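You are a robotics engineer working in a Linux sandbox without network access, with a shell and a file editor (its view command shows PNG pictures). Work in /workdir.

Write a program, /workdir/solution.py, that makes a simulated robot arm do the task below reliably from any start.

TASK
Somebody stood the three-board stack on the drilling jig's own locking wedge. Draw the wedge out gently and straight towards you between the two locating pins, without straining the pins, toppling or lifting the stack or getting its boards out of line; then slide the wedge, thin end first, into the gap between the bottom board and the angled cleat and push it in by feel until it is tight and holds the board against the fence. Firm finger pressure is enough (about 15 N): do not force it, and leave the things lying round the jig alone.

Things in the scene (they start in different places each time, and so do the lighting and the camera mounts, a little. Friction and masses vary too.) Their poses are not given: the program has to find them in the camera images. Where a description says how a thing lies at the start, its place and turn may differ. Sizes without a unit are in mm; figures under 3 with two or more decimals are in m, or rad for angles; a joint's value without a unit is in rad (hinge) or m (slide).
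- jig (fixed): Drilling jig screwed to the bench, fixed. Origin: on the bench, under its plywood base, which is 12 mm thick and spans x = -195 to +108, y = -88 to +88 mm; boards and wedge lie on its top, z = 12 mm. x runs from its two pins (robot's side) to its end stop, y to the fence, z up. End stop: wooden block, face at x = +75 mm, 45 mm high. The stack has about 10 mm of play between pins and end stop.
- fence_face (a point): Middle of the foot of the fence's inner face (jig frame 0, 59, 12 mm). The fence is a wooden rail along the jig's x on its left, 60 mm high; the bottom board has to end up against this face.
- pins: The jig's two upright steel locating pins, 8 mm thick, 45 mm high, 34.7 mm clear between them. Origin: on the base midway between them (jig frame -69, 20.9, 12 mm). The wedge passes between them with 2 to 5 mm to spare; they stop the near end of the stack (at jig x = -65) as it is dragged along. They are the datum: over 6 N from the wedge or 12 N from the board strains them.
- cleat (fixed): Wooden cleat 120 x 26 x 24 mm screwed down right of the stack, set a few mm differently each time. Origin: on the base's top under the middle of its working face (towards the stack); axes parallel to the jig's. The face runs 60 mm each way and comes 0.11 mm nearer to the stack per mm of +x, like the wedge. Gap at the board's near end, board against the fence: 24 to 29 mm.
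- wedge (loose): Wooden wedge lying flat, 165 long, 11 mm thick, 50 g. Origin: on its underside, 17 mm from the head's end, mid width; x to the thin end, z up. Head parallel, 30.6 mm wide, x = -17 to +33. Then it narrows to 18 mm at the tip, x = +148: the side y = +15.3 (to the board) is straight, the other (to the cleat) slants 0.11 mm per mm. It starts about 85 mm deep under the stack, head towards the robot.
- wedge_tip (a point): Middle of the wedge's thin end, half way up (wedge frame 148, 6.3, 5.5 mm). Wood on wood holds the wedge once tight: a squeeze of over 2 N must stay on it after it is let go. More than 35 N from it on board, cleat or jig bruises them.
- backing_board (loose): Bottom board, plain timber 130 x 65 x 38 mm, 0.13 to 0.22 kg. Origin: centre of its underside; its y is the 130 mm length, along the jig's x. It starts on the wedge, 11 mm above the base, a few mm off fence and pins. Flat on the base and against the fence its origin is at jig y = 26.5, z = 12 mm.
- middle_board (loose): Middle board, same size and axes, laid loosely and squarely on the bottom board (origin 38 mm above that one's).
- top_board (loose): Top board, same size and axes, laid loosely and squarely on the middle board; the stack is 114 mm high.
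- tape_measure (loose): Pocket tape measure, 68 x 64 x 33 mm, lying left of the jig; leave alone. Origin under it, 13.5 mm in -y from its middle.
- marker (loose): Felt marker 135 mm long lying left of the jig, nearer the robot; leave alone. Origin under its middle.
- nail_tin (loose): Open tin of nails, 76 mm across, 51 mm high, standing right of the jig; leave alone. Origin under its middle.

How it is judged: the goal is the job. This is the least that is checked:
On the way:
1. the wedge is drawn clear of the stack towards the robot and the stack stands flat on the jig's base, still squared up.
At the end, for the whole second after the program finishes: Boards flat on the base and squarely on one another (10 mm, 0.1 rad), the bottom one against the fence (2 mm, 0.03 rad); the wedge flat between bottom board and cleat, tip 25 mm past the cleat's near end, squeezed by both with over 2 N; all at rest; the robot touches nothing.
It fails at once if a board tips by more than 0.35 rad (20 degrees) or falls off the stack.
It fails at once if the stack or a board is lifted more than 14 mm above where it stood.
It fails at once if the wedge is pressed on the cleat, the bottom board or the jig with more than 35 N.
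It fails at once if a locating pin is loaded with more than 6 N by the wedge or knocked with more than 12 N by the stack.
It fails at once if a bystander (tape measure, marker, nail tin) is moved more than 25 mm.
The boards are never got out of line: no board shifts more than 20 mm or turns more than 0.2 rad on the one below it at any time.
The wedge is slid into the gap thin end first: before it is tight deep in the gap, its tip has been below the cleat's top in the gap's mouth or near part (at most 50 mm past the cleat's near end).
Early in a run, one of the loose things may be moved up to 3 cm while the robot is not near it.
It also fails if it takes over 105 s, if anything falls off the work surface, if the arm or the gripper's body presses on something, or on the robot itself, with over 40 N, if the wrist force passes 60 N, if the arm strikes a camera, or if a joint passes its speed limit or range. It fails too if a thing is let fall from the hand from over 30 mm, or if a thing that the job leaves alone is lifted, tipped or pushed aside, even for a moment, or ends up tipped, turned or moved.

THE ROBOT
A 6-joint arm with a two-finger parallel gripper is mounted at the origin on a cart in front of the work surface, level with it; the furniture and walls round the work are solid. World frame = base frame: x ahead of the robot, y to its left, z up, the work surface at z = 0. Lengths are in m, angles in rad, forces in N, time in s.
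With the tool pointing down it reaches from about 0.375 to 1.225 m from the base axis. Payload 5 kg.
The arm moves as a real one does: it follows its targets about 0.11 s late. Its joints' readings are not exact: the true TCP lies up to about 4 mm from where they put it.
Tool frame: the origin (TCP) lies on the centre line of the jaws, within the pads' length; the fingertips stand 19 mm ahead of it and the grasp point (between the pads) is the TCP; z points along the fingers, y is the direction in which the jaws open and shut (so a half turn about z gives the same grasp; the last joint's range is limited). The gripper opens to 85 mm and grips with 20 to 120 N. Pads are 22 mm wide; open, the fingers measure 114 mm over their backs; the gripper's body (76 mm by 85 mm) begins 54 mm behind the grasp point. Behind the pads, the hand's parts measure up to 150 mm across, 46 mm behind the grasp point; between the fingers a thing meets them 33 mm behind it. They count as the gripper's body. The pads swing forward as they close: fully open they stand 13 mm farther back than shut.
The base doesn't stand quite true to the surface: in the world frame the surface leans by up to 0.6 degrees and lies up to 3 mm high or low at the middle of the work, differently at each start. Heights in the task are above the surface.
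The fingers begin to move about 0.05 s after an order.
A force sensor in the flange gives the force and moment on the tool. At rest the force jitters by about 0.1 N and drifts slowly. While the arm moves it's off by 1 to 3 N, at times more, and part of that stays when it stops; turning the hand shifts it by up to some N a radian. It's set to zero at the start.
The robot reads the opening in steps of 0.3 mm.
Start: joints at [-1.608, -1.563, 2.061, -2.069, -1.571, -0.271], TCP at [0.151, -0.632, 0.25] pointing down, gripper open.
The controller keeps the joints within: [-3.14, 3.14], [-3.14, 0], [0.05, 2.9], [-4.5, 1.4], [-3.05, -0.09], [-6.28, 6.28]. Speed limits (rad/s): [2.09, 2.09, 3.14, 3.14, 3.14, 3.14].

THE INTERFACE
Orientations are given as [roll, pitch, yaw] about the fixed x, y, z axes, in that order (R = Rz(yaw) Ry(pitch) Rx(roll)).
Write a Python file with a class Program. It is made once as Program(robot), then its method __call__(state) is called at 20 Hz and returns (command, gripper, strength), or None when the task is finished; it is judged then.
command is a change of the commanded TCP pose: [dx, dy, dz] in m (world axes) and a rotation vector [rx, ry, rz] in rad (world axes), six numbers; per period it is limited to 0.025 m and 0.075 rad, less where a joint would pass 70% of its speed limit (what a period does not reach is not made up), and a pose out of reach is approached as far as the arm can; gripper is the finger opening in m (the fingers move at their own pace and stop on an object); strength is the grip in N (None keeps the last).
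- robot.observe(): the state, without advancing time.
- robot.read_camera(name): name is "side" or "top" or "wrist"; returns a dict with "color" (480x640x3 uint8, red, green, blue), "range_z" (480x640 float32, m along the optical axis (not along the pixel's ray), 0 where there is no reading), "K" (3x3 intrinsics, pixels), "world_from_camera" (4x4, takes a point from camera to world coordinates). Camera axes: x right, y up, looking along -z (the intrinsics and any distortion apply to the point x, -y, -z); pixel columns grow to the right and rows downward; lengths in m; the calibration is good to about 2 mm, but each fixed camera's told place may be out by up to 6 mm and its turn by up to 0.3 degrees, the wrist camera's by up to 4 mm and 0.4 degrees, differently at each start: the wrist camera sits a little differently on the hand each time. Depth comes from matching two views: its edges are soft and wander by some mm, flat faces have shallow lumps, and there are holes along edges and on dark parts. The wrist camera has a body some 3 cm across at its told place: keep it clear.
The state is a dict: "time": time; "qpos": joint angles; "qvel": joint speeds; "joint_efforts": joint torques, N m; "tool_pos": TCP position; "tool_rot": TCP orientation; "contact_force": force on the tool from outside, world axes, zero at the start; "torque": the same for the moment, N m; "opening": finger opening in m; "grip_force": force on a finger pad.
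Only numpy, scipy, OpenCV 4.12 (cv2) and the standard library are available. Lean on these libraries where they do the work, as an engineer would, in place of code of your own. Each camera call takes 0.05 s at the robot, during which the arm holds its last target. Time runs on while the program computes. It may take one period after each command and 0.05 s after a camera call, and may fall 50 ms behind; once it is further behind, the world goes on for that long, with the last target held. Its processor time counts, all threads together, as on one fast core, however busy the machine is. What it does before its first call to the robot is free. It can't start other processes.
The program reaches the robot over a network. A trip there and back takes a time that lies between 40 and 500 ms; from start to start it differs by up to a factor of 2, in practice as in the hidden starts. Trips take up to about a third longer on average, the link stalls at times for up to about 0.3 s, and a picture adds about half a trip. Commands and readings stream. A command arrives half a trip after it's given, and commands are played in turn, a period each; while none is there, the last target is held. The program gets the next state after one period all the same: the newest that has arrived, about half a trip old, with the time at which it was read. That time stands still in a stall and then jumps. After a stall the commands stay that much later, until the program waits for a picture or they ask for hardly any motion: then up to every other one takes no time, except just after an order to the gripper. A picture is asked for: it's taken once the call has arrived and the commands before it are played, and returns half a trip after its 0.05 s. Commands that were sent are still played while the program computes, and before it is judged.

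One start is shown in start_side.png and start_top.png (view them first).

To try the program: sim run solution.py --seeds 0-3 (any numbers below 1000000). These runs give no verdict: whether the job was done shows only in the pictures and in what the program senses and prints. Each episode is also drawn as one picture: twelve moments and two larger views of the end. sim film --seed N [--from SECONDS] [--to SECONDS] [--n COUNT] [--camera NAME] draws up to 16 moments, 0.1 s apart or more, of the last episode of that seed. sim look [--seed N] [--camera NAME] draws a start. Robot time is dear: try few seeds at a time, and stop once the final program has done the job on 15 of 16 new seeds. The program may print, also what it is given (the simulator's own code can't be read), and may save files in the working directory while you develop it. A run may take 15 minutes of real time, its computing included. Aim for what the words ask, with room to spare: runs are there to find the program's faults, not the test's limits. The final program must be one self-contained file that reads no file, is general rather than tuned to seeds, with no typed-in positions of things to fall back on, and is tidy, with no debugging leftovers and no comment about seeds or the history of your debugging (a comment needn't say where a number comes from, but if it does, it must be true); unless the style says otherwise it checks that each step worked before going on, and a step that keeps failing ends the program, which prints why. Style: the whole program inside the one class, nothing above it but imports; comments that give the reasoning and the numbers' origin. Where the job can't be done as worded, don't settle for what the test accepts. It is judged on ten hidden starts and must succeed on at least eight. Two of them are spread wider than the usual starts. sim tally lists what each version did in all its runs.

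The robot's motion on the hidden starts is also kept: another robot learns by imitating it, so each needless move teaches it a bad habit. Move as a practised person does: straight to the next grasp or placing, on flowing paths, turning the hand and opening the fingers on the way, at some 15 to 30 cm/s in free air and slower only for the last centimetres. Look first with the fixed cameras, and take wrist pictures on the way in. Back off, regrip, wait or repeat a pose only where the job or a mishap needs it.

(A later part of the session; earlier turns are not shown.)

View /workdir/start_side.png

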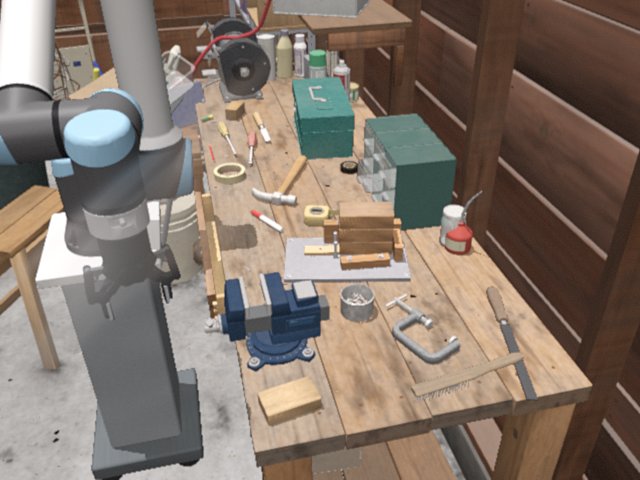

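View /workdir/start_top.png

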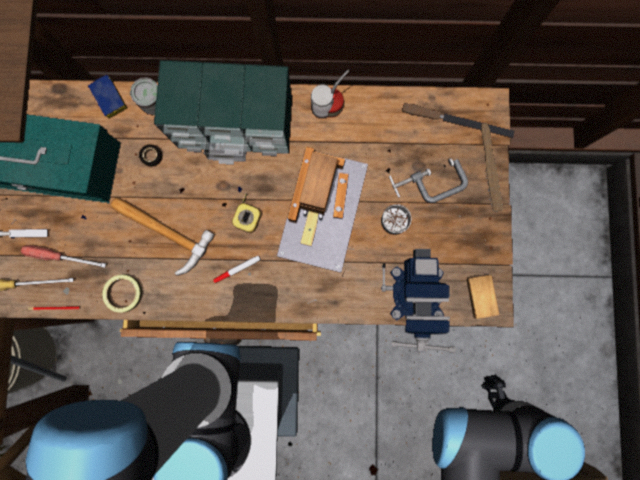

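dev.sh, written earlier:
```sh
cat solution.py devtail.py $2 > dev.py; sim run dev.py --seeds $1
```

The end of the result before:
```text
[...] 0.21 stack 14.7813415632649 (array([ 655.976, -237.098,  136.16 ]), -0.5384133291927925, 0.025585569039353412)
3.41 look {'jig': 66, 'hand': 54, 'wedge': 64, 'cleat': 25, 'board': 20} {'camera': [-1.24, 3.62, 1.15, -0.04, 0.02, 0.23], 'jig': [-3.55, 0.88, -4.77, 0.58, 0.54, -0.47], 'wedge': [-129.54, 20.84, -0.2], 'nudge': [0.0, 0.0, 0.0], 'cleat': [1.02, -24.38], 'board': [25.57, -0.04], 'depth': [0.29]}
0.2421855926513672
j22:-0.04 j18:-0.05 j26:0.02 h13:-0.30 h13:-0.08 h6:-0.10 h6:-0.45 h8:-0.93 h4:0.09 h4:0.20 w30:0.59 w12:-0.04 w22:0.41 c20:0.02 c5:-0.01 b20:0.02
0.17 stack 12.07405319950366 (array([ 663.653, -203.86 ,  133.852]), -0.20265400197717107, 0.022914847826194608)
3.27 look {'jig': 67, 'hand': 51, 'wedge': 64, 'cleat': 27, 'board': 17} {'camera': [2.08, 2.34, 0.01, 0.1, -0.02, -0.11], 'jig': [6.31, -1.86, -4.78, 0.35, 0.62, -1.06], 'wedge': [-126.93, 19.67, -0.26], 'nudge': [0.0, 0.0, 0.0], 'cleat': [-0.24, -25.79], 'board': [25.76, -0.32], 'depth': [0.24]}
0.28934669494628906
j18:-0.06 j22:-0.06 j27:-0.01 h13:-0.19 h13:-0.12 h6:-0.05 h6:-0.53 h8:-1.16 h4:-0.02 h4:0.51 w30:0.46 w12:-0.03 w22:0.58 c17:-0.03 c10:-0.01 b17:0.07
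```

```bash
cd /workdir; cat > show.py <<'E'
import pickle,sys,numpy as np
np.set_printoptions(precision=2,suppress=True,linewidth=250,floatmode='fixed',sign=' ')
D=pickle.load(open(sys.argv[1],'rb'));L=D['L'];k=int(sys.argv[2]) if len(sys.argv)>2 else 3
ph=sys.argv[3].split(',') if len(sys.argv)>3 else None
f0=next(r for r in L if 'f' in r);J=None
g=[r for r in L if r['phase']=='grasp'];
for r in L[::k]:
    if ph and r['phase'] not in ph: continue
    if 'f' in r: print('%.2f %-8s'%(r['time'],r['phase']),r['ctip'],r['tip'],'F',r['f']-f0['f'],'M',r['m']-f0['m'],'%.1f %.0f'%(r['opening']*1000,r['grip_force']))
    elif r['phase']=='grasp':print('%.2f'%r['time'],r['tool_pos']*1000-r['target'][:3,3],r['contact_force']-g[0]['contact_force'],'%.1f %.0f'%(r['opening']*1000,r['grip_force']))
E
sh dev.sh 2; python3 show.py d/r_*.pkl 2
```

```text
seed 2: ran (21.39 s, 0.63 s of it while the program computed)
  peaks (forces smoothed over 0.04 s; joint_speed as a share of its limit): {'wrist_N': 16.73, 'joint_speed': 0.25}
  printed:
    0.21 stack 14.7813415632649 (array([ 655.976, -237.098,  136.16 ]), -0.5384133291927925, 0.025585569039353412)
    3.55 look {'jig': 62, 'hand': 54, 'wedge': 64, 'cleat': 23, 'board': 20} {'camera': [-1.21, 3.65, 1.16, -0.07, 0.01, 0.19], 'jig': [-3.75, 0.73, -4.59, 0.63, 0.41, -0.5], 'wedge': [-129.35, 20.82, -0.26], 'nudge': [0.0, 0.0, 0.0], 'cleat': [1.21, -24.39], 'board': [25.5, -0.08], 'depth': [0.36]}
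    5.64 look {'jig': 26, 'cleat': 10, 'held': 37} {'camera': [-1.9, 3.39, 1.53, 0.06, -0.27, 0.25], 'jig': [-3.26, 0.52, -3.99, 0.18, 0.32, -0.3], 'wedge': [-129.4, 20.77, -0.37], 'nudge': [0.17, 0.35, -0.04], 'cleat': [0.81, -24.68], 'board': [25.24, -0.16], 'depth': [0.29]}
    5.64 grip 0.029648 41.75200019963086 [-5.778 -1.007 13.512] [ 5.593  0.088 21.203]
    8.64 mouth 24.210841364167806
    9.96 stack 12.972250811616956 (array([ 656.946, -238.326,  124.766]), -0.5521818586460576, 0.022514552934395943)
    9.96 moved [  1.529  -0.585 -11.384] -0.013768529453265121 0.022514552934395943
    9.96 home 7.027641433552275
    17.27 tight 14.062212442914289 -6.205449157242298
    d/r_640_255.pkl max elbow 2.622177595724266
seed 2 drawn, picture: /workdir/pics/film_11_2.png
1 run
3.22 [-10.88 -12.79  10.85] [ 0.00  0.00  0.00] 84.9 0
3.80 [-5.29 -8.24  4.90] [ 0.12  0.77  0.92] 84.9 0
3.89 [-12.18 -18.99  13.52] [ 0.07  0.95  0.78] 84.9 0
3.99 [-17.96 -28.16  26.56] [-0.00  0.51  0.75] 77.2 0
4.08 [-19.12 -30.12  41.09] [ 0.64 -0.05  0.50] 65.8 0
4.20 [-13.50 -21.61  49.23] [-0.73  1.15  1.75] 47.3 0
4.30 [ -8.05 -13.07  52.24] [ 0.97  1.43  1.31] 44.1 0
4.40 [-3.46 -6.00 47.16] [-0.57  1.72  0.46] 44.1 0
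4.49 [-1.25 -2.27 37.72] [-0.90  2.87  1.30] 44.1 0
4.60 [-0.33 -0.52 24.08] [ 0.53  1.22  0.64] 44.1 0
4.68 [-0.16 -0.11 14.80] [-0.14  0.70  1.17] 44.1 0
4.79 [-0.14  0.01  6.18] [ 0.83  1.84  0.04] 44.1 0
4.89 [-0.12  0.02  1.97] [ 0.37  0.54  0.35] 44.1 0
5.00 [-0.09  0.03  0.29] [ 0.03  1.43  0.08] 44.1 0
5.10 [-0.03  0.01  0.02] [ 0.44  1.18  0.50] 44.1 0
5.19 [ 0.03 -0.03  0.04] [-0.76  2.42  9.71] 32.1 5
5.30 draw     [ 18.36  20.08  12.00] [ 18.99  20.02  12.42] F [ 0.00  0.00  0.00] M [ 0.00  0.00  0.00] 29.6 42
5.85 draw     [ 17.31  20.11  12.00] [ 18.98  20.02  12.40] F [ 0.34 -0.44 -0.13] M [ 0.00 -0.02  0.01] 29.6 42
5.96 draw     [ 15.79  20.15  12.00] [ 18.98  20.01  12.41] F [ 0.37 -0.02 -0.10] M [ 0.01 -0.05  0.01] 29.6 42
6.05 draw     [ 13.78  20.20  12.00] [ 18.90  20.01  12.51] F [ 6.47 -0.01 -6.45] M [ 0.07 -1.73  0.02] 29.6 41
6.16 draw     [ 11.73  20.26  12.00] [ 18.44  20.00  12.69] F [ 10.75   0.56 -11.36] M [ 0.10 -2.69  0.10] 29.4 40
6.25 draw     [  9.64  20.31  12.00] [ 17.29  20.02  12.64] F [ 11.36  -0.12 -11.80] M [ 0.09 -2.62  0.11] 29.4 40
6.36 draw     [  7.51  20.37  12.00] [ 15.32  20.07  12.57] F [ 13.50   0.24 -13.83] M [ 0.13 -3.43  0.09] 29.4 40
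6.42 draw     [  5.33  20.42  12.00] [ 14.29  20.09  12.79] F [ 16.38   0.45 -15.72] M [ 0.19 -3.90  0.13] 29.4 40
6.56 draw     [  3.12  20.48  12.00] [ 11.61  20.16  12.82] F [ 16.29   0.72 -15.66] M [ 0.22 -3.82  0.14] 29.4 40
6.62 draw     [  0.85  20.54  12.00] [ 10.21  20.21  12.83] F [ 15.86   0.20 -15.07] M [ 0.21 -3.80  0.14] 29.4 40
6.74 draw     [-1.46 20.60 12.00] [  7.71  20.27  12.84] F [ 16.25   1.18 -15.30] M [ 0.22 -3.80  0.15] 29.4 40
6.86 draw     [-3.81 20.66 12.00] [  5.15  20.34  12.83] F [ 15.94   1.15 -14.57] M [ 0.21 -3.79  0.15] 29.4 40
6.96 draw     [-6.22 20.73 12.00] [  2.93  20.40  12.85] F [ 15.75   1.34 -14.65] M [ 0.22 -3.81  0.14] 29.4 40
7.06 draw     [-8.67 20.79 12.00] [  0.76  20.46  12.87] F [ 15.79   1.03 -14.54] M [ 0.21 -3.79  0.14] 29.4 40
7.14 draw     [-11.21  20.86  12.00] [-1.10 20.50 12.87] F [ 16.52   1.43 -14.11] M [ 0.22 -3.82  0.14] 29.4 40
7.26 draw     [-14.11  20.93  12.00] [-3.85 20.58 12.88] F [ 15.71   0.40 -14.31] M [ 0.23 -3.84  0.14] 29.4 40
7.36 draw     [-17.44  21.02  12.00] [-6.25 20.64 12.90] F [ 15.16   1.06 -14.22] M [ 0.22 -3.81  0.14] 29.4 40
7.45 draw     [-21.29  21.12  12.00] [-8.53 20.71 12.90] F [ 16.05   0.69 -14.39] M [ 0.23 -3.88  0.14] 29.4 40
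7.56 draw     [-25.72  21.12  12.00] [-11.44  20.77  12.93] F [ 16.17   0.72 -13.84] M [ 0.24 -3.87  0.14] 29.4 40
7.66 draw     [-30.68  21.12  12.00] [-14.53  20.85  12.93] F [ 16.57   1.10 -13.80] M [ 0.24 -3.89  0.15] 29.4 40
7.74 draw     [-35.68  21.12  12.00] [-17.47  20.92  12.94] F [ 15.76   0.68 -14.25] M [ 0.25 -3.83  0.15] 29.4 40
7.85 draw     [-40.68  21.12  12.00] [-21.90  20.99  12.90] F [ 14.40   0.00 -13.91] M [ 0.25 -3.54  0.15] 29.4 40
7.95 draw     [-45.68  21.12  12.00] [-27.23  21.05  12.33] F [  7.78   0.09 -13.13] M [ 0.18 -1.80  0.16] 29.4 40
8.05 draw     [-50.68  21.12  12.00] [-32.38  21.09  12.15] F [  7.70   1.06 -12.52] M [ 0.18 -1.71  0.16] 29.4 40
8.12 draw     [-55.68  21.12  12.00] [-36.13  21.10  12.15] F [  8.01   1.24 -12.05] M [ 0.18 -1.72  0.16] 29.4 40
8.25 draw     [-60.58  21.12  12.00] [-42.39  21.10  12.13] F [  7.40   0.89 -13.03] M [ 0.18 -1.69  0.15] 29.4 40
8.35 draw     [-64.80  21.12  12.00] [-47.39  21.10  12.13] F [  7.68   1.00 -12.81] M [ 0.18 -1.68  0.17] 29.4 40
8.43 draw     [-68.35  21.12  12.00] [-51.57  21.10  12.12] F [  8.34   0.48 -13.28] M [ 0.18 -1.66  0.17] 29.4 40
8.56 draw     [-71.33  21.12  12.00] [-57.79  21.10  12.11] F [  7.80   0.57 -13.68] M [ 0.19 -1.64  0.16] 29.4 40
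8.64 to_mouth [-73.19  21.10  12.00] [-61.63  21.10  12.10] F [  8.70   0.15 -13.20] M [ 0.18 -1.64  0.16] 29.4 40
8.75 to_mouth [-76.43  19.06  12.00] [-65.94  21.11  12.10] F [  6.86   0.79 -13.82] M [ 0.18 -1.34  0.17] 29.4 40
8.86 to_mouth [-78.07  12.41  12.00] [-69.67  21.13  12.01] F [  6.53   0.38 -12.74] M [ 0.17 -1.38  0.16] 29.4 40
8.96 to_mouth [-78.47   3.80  12.00] [-72.23  21.10  11.99] F [  6.32   0.69 -13.23] M [ 0.19 -1.40  0.17] 29.4 40
9.04 to_mouth [-78.44  -5.41  12.00] [-74.27  20.43  12.02] F [  6.93   1.05 -12.86] M [ 0.27 -1.39  0.18] 29.4 40
9.14 to_mouth [-78.28 -14.03  12.00] [-76.83  16.66  11.99] F [  7.11   1.17 -13.34] M [ 0.29 -1.33  0.20] 29.4 40
9.25 to_mouth [-78.12 -20.92  12.00] [-78.13   9.00  11.97] F [  6.15   2.17 -13.30] M [ 0.26 -1.33  0.19] 29.4 40
9.35 to_mouth [-78.01 -24.92  12.00] [-78.41   0.29  11.98] F [  6.49   2.16 -12.19] M [ 0.21 -1.34  0.18] 29.4 40
9.46 to_mouth [-78.00 -25.48  12.00] [-78.34  -9.31  11.99] F [  6.63   1.57 -12.24] M [ 0.18 -1.33  0.19] 29.4 40
9.54 push_in  [-77.70 -25.48  12.00] [-78.02 -25.48  11.99] F [  6.58   0.51 -13.93] M [ 0.16 -1.34  0.17] 29.4 40
10.16 push_in  [-76.20 -25.48  12.00] [-78.01 -25.48  11.99] F [  5.92   1.35 -13.27] M [ 0.21 -1.35  0.17] 29.4 40
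10.26 push_in  [-74.20 -25.48  12.00] [-78.02 -25.48  11.99] F [  6.05   1.02 -13.07] M [ 0.20 -1.35  0.17] 29.4 40
10.37 push_in  [-72.20 -25.48  12.00] [-77.81 -25.42  11.97] F [  5.53   0.99 -12.86] M [ 0.17 -1.28  0.16] 29.4 40
10.47 push_in  [-70.20 -25.48  12.00] [-76.75 -25.45  11.96] F [  5.36   0.68 -13.12] M [ 0.17 -1.28  0.15] 29.4 40
10.57 push_in  [-68.20 -25.48  12.00] [-74.79 -25.48  11.97] F [  5.73   0.92 -13.34] M [ 0.18 -1.30  0.15] 29.4 40
10.67 push_in  [-66.20 -25.48  12.00] [-72.99 -25.48  11.98] F [  5.72   1.21 -13.49] M [ 0.17 -1.30  0.15] 29.4 40
10.77 push_in  [-64.20 -25.48  12.00] [-71.02 -25.48  11.98] F [  5.84   0.60 -13.07] M [ 0.17 -1.31  0.16] 29.4 40
10.88 push_in  [-62.20 -25.48  12.00] [-68.98 -25.48  11.97] F [  5.13   0.17 -12.87] M [ 0.17 -1.30  0.15] 29.4 40
10.97 push_in  [-60.20 -25.48  12.00] [-67.15 -25.48  11.97] F [  5.14   0.82 -13.02] M [ 0.17 -1.30  0.15] 29.4 40
11.07 push_in  [-58.20 -25.48  12.00] [-64.99 -25.48  11.98] F [  5.77   0.76 -12.52] M [ 0.17 -1.30  0.15] 29.4 40
11.18 push_in  [-56.20 -25.48  12.00] [-62.99 -25.47  11.97] F [  5.27   0.72 -12.87] M [ 0.18 -1.31  0.16] 29.4 40
11.28 push_in  [-54.10 -25.47  12.00] [-60.99 -25.48  11.98] F [  4.90   1.02 -12.18] M [ 0.16 -1.31  0.15] 29.4 40
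11.37 push_in  [-51.54 -25.30  12.00] [-59.16 -25.48  11.97] F [  5.70   0.16 -12.91] M [ 0.17 -1.30  0.15] 29.4 40
11.47 push_in  [-48.41 -25.08  12.00] [-57.19 -25.48  11.98] F [  5.23  -0.02 -12.60] M [ 0.18 -1.30  0.16] 29.4 40
11.56 push_in  [-44.60 -24.82  12.00] [-55.61 -25.47  11.98] F [  5.41   0.62 -12.92] M [ 0.17 -1.30  0.16] 29.4 40
11.68 push_in  [-40.15 -24.52  12.00] [-52.95 -25.36  11.97] F [  4.97  -0.10 -13.13] M [ 0.17 -1.29  0.15] 29.4 40
11.74 push_in  [-35.65 -24.21  12.00] [-51.11 -25.26  11.97] F [  5.08   0.89 -12.44] M [ 0.17 -1.29  0.16] 29.4 40
11.87 push_in  [-31.15 -23.91  12.00] [-46.99 -24.98  11.96] F [  5.93   0.72 -12.78] M [ 0.17 -1.28  0.15] 29.4 40
11.97 push_in  [-26.65 -23.60  12.00] [-42.56 -24.68  11.98] F [  5.77   1.18 -12.28] M [ 0.16 -1.30  0.15] 29.4 40
12.07 push_in  [-22.15 -23.29  12.00] [-38.11 -24.39  11.98] F [  5.51   0.87 -13.29] M [ 0.18 -1.30  0.16] 29.4 40
12.17 push_in  [-17.65 -22.98  12.00] [-34.00 -24.09  11.99] F [  5.15   1.65 -13.94] M [ 0.16 -1.30  0.16] 29.4 40
12.28 push_in  [-13.55 -22.70  12.00] [-29.12 -23.77  11.98] F [  5.99  -0.01 -12.60] M [ 0.16 -1.29  0.15] 29.4 40
12.38 push_in  [-10.54 -22.50  12.00] [-24.62 -23.46  11.99] F [  5.16   0.91 -13.01] M [ 0.16 -1.29  0.15] 29.4 40
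12.47 push_in  [ -8.33 -22.35  12.00] [-20.13 -23.15  11.98] F [  5.45   0.00 -12.76] M [ 0.17 -1.30  0.15] 29.4 40
12.57 push_in  [ -6.70 -22.24  12.00] [-16.14 -22.89  11.99] F [  5.91   0.71 -13.45] M [ 0.17 -1.32  0.16] 29.4 40
12.68 push_in  [ -5.50 -22.15  12.00] [-12.31 -22.67  11.97] F [  3.77  -1.03 -12.23] M [-0.21 -0.85  0.04] 29.4 40
12.78 push_in  [ -4.97 -22.12  12.00] [ -9.92 -22.49  11.73] F [  1.88  -0.20 -12.56] M [-0.25 -0.35  0.09] 29.4 40
12.88 push_in  [ -4.97 -22.12  12.00] [ -8.05 -22.33  11.65] F [  1.14  -0.57 -12.15] M [-0.20 -0.29  0.11] 29.4 40
12.97 push_in  [ -4.57 -22.09  12.00] [ -6.77 -22.21  11.60] F [  1.22  -0.63 -12.12] M [-0.12 -0.12  0.13] 29.4 40
13.07 push_in  [ -3.77 -22.04  12.00] [ -5.81 -22.11  11.56] F [  1.13  -0.37 -11.94] M [-0.07 -0.05  0.15] 29.4 40
13.17 push_in  [ -3.42 -22.01  12.00] [ -5.59 -22.09  11.53] F [  0.59  -0.33 -11.86] M [-0.07 -0.03  0.14] 29.4 40
13.28 push_in  [ -3.26 -22.00  12.00] [ -5.40 -22.07  11.52] F [  0.37   0.08 -11.72] M [-0.08 -0.01  0.15] 29.4 40
13.36 push_in  [ -2.73 -21.97  12.00] [ -4.89 -22.03  11.51] F [  0.53  -0.27 -11.98] M [-0.05  0.01  0.16] 29.4 40
13.47 push_in  [ -2.11 -21.92  12.00] [ -4.22 -21.99  11.52] F [  0.15  -0.33 -12.15] M [-0.01  0.03  0.17] 29.4 40
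13.57 push_in  [ -1.98 -21.91  12.00] [ -4.01 -21.96  11.48] F [ -0.79  -0.70 -11.73] M [-0.10  0.31  0.15] 29.4 41
13.68 push_in  [ -1.98 -21.91  12.00] [ -3.74 -21.94  11.38] F [-2.32 -0.65 -9.79] M [-0.14  0.78  0.14] 29.4 42
13.78 push_in  [ -1.58 -21.89  12.00] [ -3.25 -21.89  11.35] F [-2.94  0.13 -9.13] M [-0.08  0.95  0.14] 29.4 42
13.88 push_in  [ -1.31 -21.87  12.00] [ -2.91 -21.85  11.35] F [-3.37 -0.29 -9.33] M [-0.06  1.00  0.16] 29.4 42
13.97 push_in  [ -1.28 -21.87  12.00] [ -2.86 -21.84  11.33] F [-3.90 -0.50 -8.80] M [-0.10  1.23  0.14] 29.4 42
14.07 push_in  [ -1.07 -21.85  12.00] [ -2.69 -21.82  11.32] F [-3.32 -0.16 -8.65] M [-0.05  1.11  0.16] 29.4 42
14.17 push_in  [ -0.75 -21.83  12.00] [ -2.34 -21.79  11.33] F [-3.50 -0.01 -8.59] M [-0.02  1.15  0.17] 29.4 42
14.27 push_in  [ -0.71 -21.83  12.00] [ -2.21 -21.79  11.30] F [-4.57  0.07 -8.15] M [-0.03  1.29  0.17] 29.4 43
14.35 push_in  [ -0.71 -21.83  12.00] [ -2.18 -21.77  11.29] F [-4.43 -0.18 -7.80] M [-0.04  1.29  0.17] 29.4 43
14.47 push_in  [ -0.37 -21.80  12.00] [ -1.83 -21.75  11.32] F [-4.44  0.15 -8.23] M [ 0.02  1.25  0.19] 29.4 43
14.57 push_in  [ -0.20 -21.79  12.00] [ -1.65 -21.72  11.31] F [-4.47  0.03 -7.82] M [ 0.01  1.38  0.19] 29.4 43
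14.67 push_in  [ -0.20 -21.79  12.00] [ -1.65 -21.72  11.28] F [-4.62  0.73 -7.15] M [-0.00  1.38  0.19] 29.4 43
14.77 push_in  [  0.08 -21.77  12.00] [ -1.42 -21.70  11.30] F [-4.09  0.31 -8.07] M [ 0.05  1.25  0.20] 29.4 43
14.87 push_in  [  0.29 -21.76  12.00] [ -1.21 -21.69  11.31] F [-4.18  0.37 -8.04] M [ 0.06  1.29  0.20] 29.4 43
14.97 push_in  [  0.29 -21.76  12.00] [ -1.16 -21.67  11.28] F [-5.20 -0.26 -7.10] M [ 0.03  1.57  0.19] 29.4 43
15.07 push_in  [  0.38 -21.75  12.00] [ -1.02 -21.67  11.29] F [-4.88  0.30 -7.13] M [ 0.07  1.34  0.21] 29.4 43
15.18 push_in  [  0.61 -21.74  12.00] [ -0.76 -21.64  11.31] F [-4.99  0.62 -8.26] M [ 0.10  1.29  0.21] 29.4 43
15.26 push_in  [  0.71 -21.73  12.00] [ -0.69 -21.65  11.29] F [-5.51  0.35 -7.24] M [ 0.07  1.45  0.21] 29.4 43
15.37 push_in  [  0.71 -21.73  12.00] [ -0.66 -21.64  11.27] F [-6.32  0.28 -6.36] M [ 0.04  1.72  0.20] 29.4 44
15.47 push_in  [  0.88 -21.72  12.00] [ -0.46 -21.62  11.29] F [-5.24  0.12 -7.07] M [ 0.10  1.40  0.21] 29.4 43
15.57 push_in  [  1.04 -21.71  12.00] [ -0.29 -21.61  11.28] F [-6.12  0.45 -6.87] M [ 0.09  1.60  0.22] 29.4 43
15.68 push_in  [  1.04 -21.71  12.00] [ -0.28 -21.60  11.26] F [-6.10  0.62 -6.10] M [ 0.08  1.67  0.22] 29.4 44
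15.78 push_in  [  1.11 -21.70  12.00] [ -0.21 -21.60  11.27] F [-5.40  0.72 -6.59] M [ 0.11  1.48  0.22] 29.4 44
15.88 push_in  [  1.26 -21.69  12.00] [  0.03 -21.58  11.29] F [-6.05  0.40 -7.14] M [ 0.13  1.53  0.23] 29.4 43
15.97 push_in  [  1.27 -21.69  12.00] [  0.04 -21.57  11.27] F [-6.06  0.41 -6.34] M [ 0.10  1.71  0.22] 29.4 44
16.07 push_in  [  1.27 -21.69  12.00] [  0.06 -21.57  11.25] F [-6.27  0.55 -5.93] M [ 0.09  1.63  0.22] 29.4 44
16.16 push_in  [  1.45 -21.68  12.00] [  0.22 -21.55  11.29] F [-6.02  0.72 -6.81] M [ 0.12  1.55  0.24] 29.4 43
16.26 push_in  [  1.49 -21.68  12.00] [  0.27 -21.56  11.27] F [-6.12  0.67 -6.72] M [ 0.11  1.66  0.23] 29.4 44
16.36 push_in  [  1.49 -21.68  12.00] [  0.27 -21.55  11.26] F [-6.46  0.56 -6.22] M [ 0.09  1.69  0.23] 29.4 44
16.48 push_in  [  1.76 -21.66  12.00] [  0.39 -21.55  11.27] F [-5.08  0.74 -6.93] M [ 0.12  1.45  0.24] 29.4 43
16.57 push_in  [  1.76 -21.66  12.00] [  0.44 -21.54  11.24] F [-6.53  0.54 -5.48] M [ 0.08  1.85  0.23] 29.4 44
16.67 push_in  [  1.76 -21.66  12.00] [  0.45 -21.54  11.24] F [-6.82  0.46 -5.76] M [ 0.07  1.87  0.23] 29.4 44
16.77 push_in  [  1.78 -21.66  12.00] [  0.55 -21.53  11.26] F [-6.04  0.64 -5.99] M [ 0.11  1.67  0.24] 29.4 44
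16.79 push_in  [  1.92 -21.65  12.00] [  0.62 -21.53  11.27] F [-5.53  0.56 -6.70] M [ 0.14  1.60  0.24] 29.4 43
16.96 push_in  [  1.92 -21.65  12.00] [  0.74 -21.52  11.26] F [-6.93  0.45 -5.72] M [ 0.10  1.79  0.23] 29.4 44
17.07 push_in  [  1.92 -21.65  12.00] [  0.74 -21.51  11.25] F [-6.87  0.70 -6.05] M [ 0.10  1.81  0.24] 29.4 44
17.17 push_in  [  1.92 -21.65  12.00] [  0.80 -21.51  11.24] F [-7.16  0.17 -5.36] M [ 0.10  1.90  0.23] 29.4 44
17.27 let_go   [  1.92 -21.65  12.00] [  0.83 -21.52  11.22] F [-8.13  0.02 -4.33] M [ 0.04  2.20  0.22] 29.4 45
17.38 let_go   [  1.92 -21.65  12.00] [  0.82 -21.52  11.20] F [-8.45  0.06 -3.93] M [ 0.04  2.23  0.23] 29.4 45
17.48 let_go   [  1.92 -21.65  12.00] [  0.83 -21.52  11.21] F [-8.06  0.15 -4.08] M [ 0.04  2.23  0.22] 29.4 45
17.57 let_go   [  1.92 -21.65  12.00] [  0.83 -21.50  11.21] F [-8.37  0.20 -4.17] M [ 0.04  2.24  0.21] 29.4 45
17.67 let_go   [  1.92 -21.65  12.00] [  0.82 -21.51  11.20] F [-8.18 -0.13 -4.31] M [ 0.03  2.23  0.22] 29.4 45
17.77 let_go   [  1.92 -21.65  12.00] [  0.82 -21.51  11.21] F [-8.04  0.35 -4.32] M [ 0.04  2.23  0.23] 29.4 45
17.88 let_go   [  1.92 -21.65  12.00] [  1.24 -21.54  11.51] F [  5.54   0.76 -12.53] M [ 0.17 -1.36  0.15] 34.3 0
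17.98 let_go   [  1.87 -21.65  15.37] [  1.89 -21.65  12.00] F [  5.59   0.40 -12.46] M [ 0.17 -1.34  0.15] 43.8 0
18.07 let_go   [  1.40 -21.73  24.33] [  1.92 -21.65  12.00] F [  5.71   0.88 -12.91] M [ 0.17 -1.34  0.15] 44.1 0
18.18 let_go   [ -0.06 -22.07  37.08] [  1.92 -21.65  12.02] F [  5.81   0.46 -12.89] M [ 0.17 -1.35  0.15] 44.1 0
18.27 let_go   [ -2.85 -22.75  51.79] [  1.78 -21.67  13.29] F [  5.93   1.38 -13.41] M [ 0.17 -1.33  0.15] 44.1 0
18.38 let_go   [ -6.79 -23.75  66.66] [  1.50 -21.74  18.95] F [  6.45   0.79 -13.57] M [ 0.18 -1.34  0.15] 44.1 0
18.48 let_go   [-11.25 -24.89  80.03] [  0.68 -21.91  29.24] F [  6.39   1.80 -14.02] M [ 0.19 -1.35  0.16] 44.1 0
18.56 let_go   [-15.25 -25.92  90.35] [ -0.80 -22.28  40.29] F [  5.80   1.55 -13.96] M [ 0.19 -1.36  0.16] 44.1 0
18.68 let_go   [-17.73 -26.56  96.20] [ -4.33 -23.20  57.38] F [  6.72   0.30 -12.66] M [ 0.19 -1.35  0.17] 44.1 0
18.77 end      [-18.08 -26.65  97.00] [ -8.00 -24.14  70.52] F [  6.85   1.82 -12.51] M [ 0.18 -1.34  0.16] 44.1 0
```

View /workdir/pics/film_11_2.png

```bash
cd /workdir; cat > pv.py <<'E'
import pickle,sys,numpy as np,cv2
rows=[]
for f in sys.argv[1:]:
    D=pickle.load(open(f,'rb'));w=[v['color'][...,::-1] for n,v,s in D['pics'] if n=='wrist'];s=[v['color'][...,::-1] for n,v,s in D['pics'] if n=='side'][-1]
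    rows.append(np.hstack([w[1],w[-1],cv2.resize(s[170:330,240:440],None,fx=3,fy=3,interpolation=cv2.INTER_CUBIC)]))
cv2.imwrite('a.png',np.vstack(rows))
E
python3 pv.py d/r_640_255.pkl
```

View /workdir/a.png

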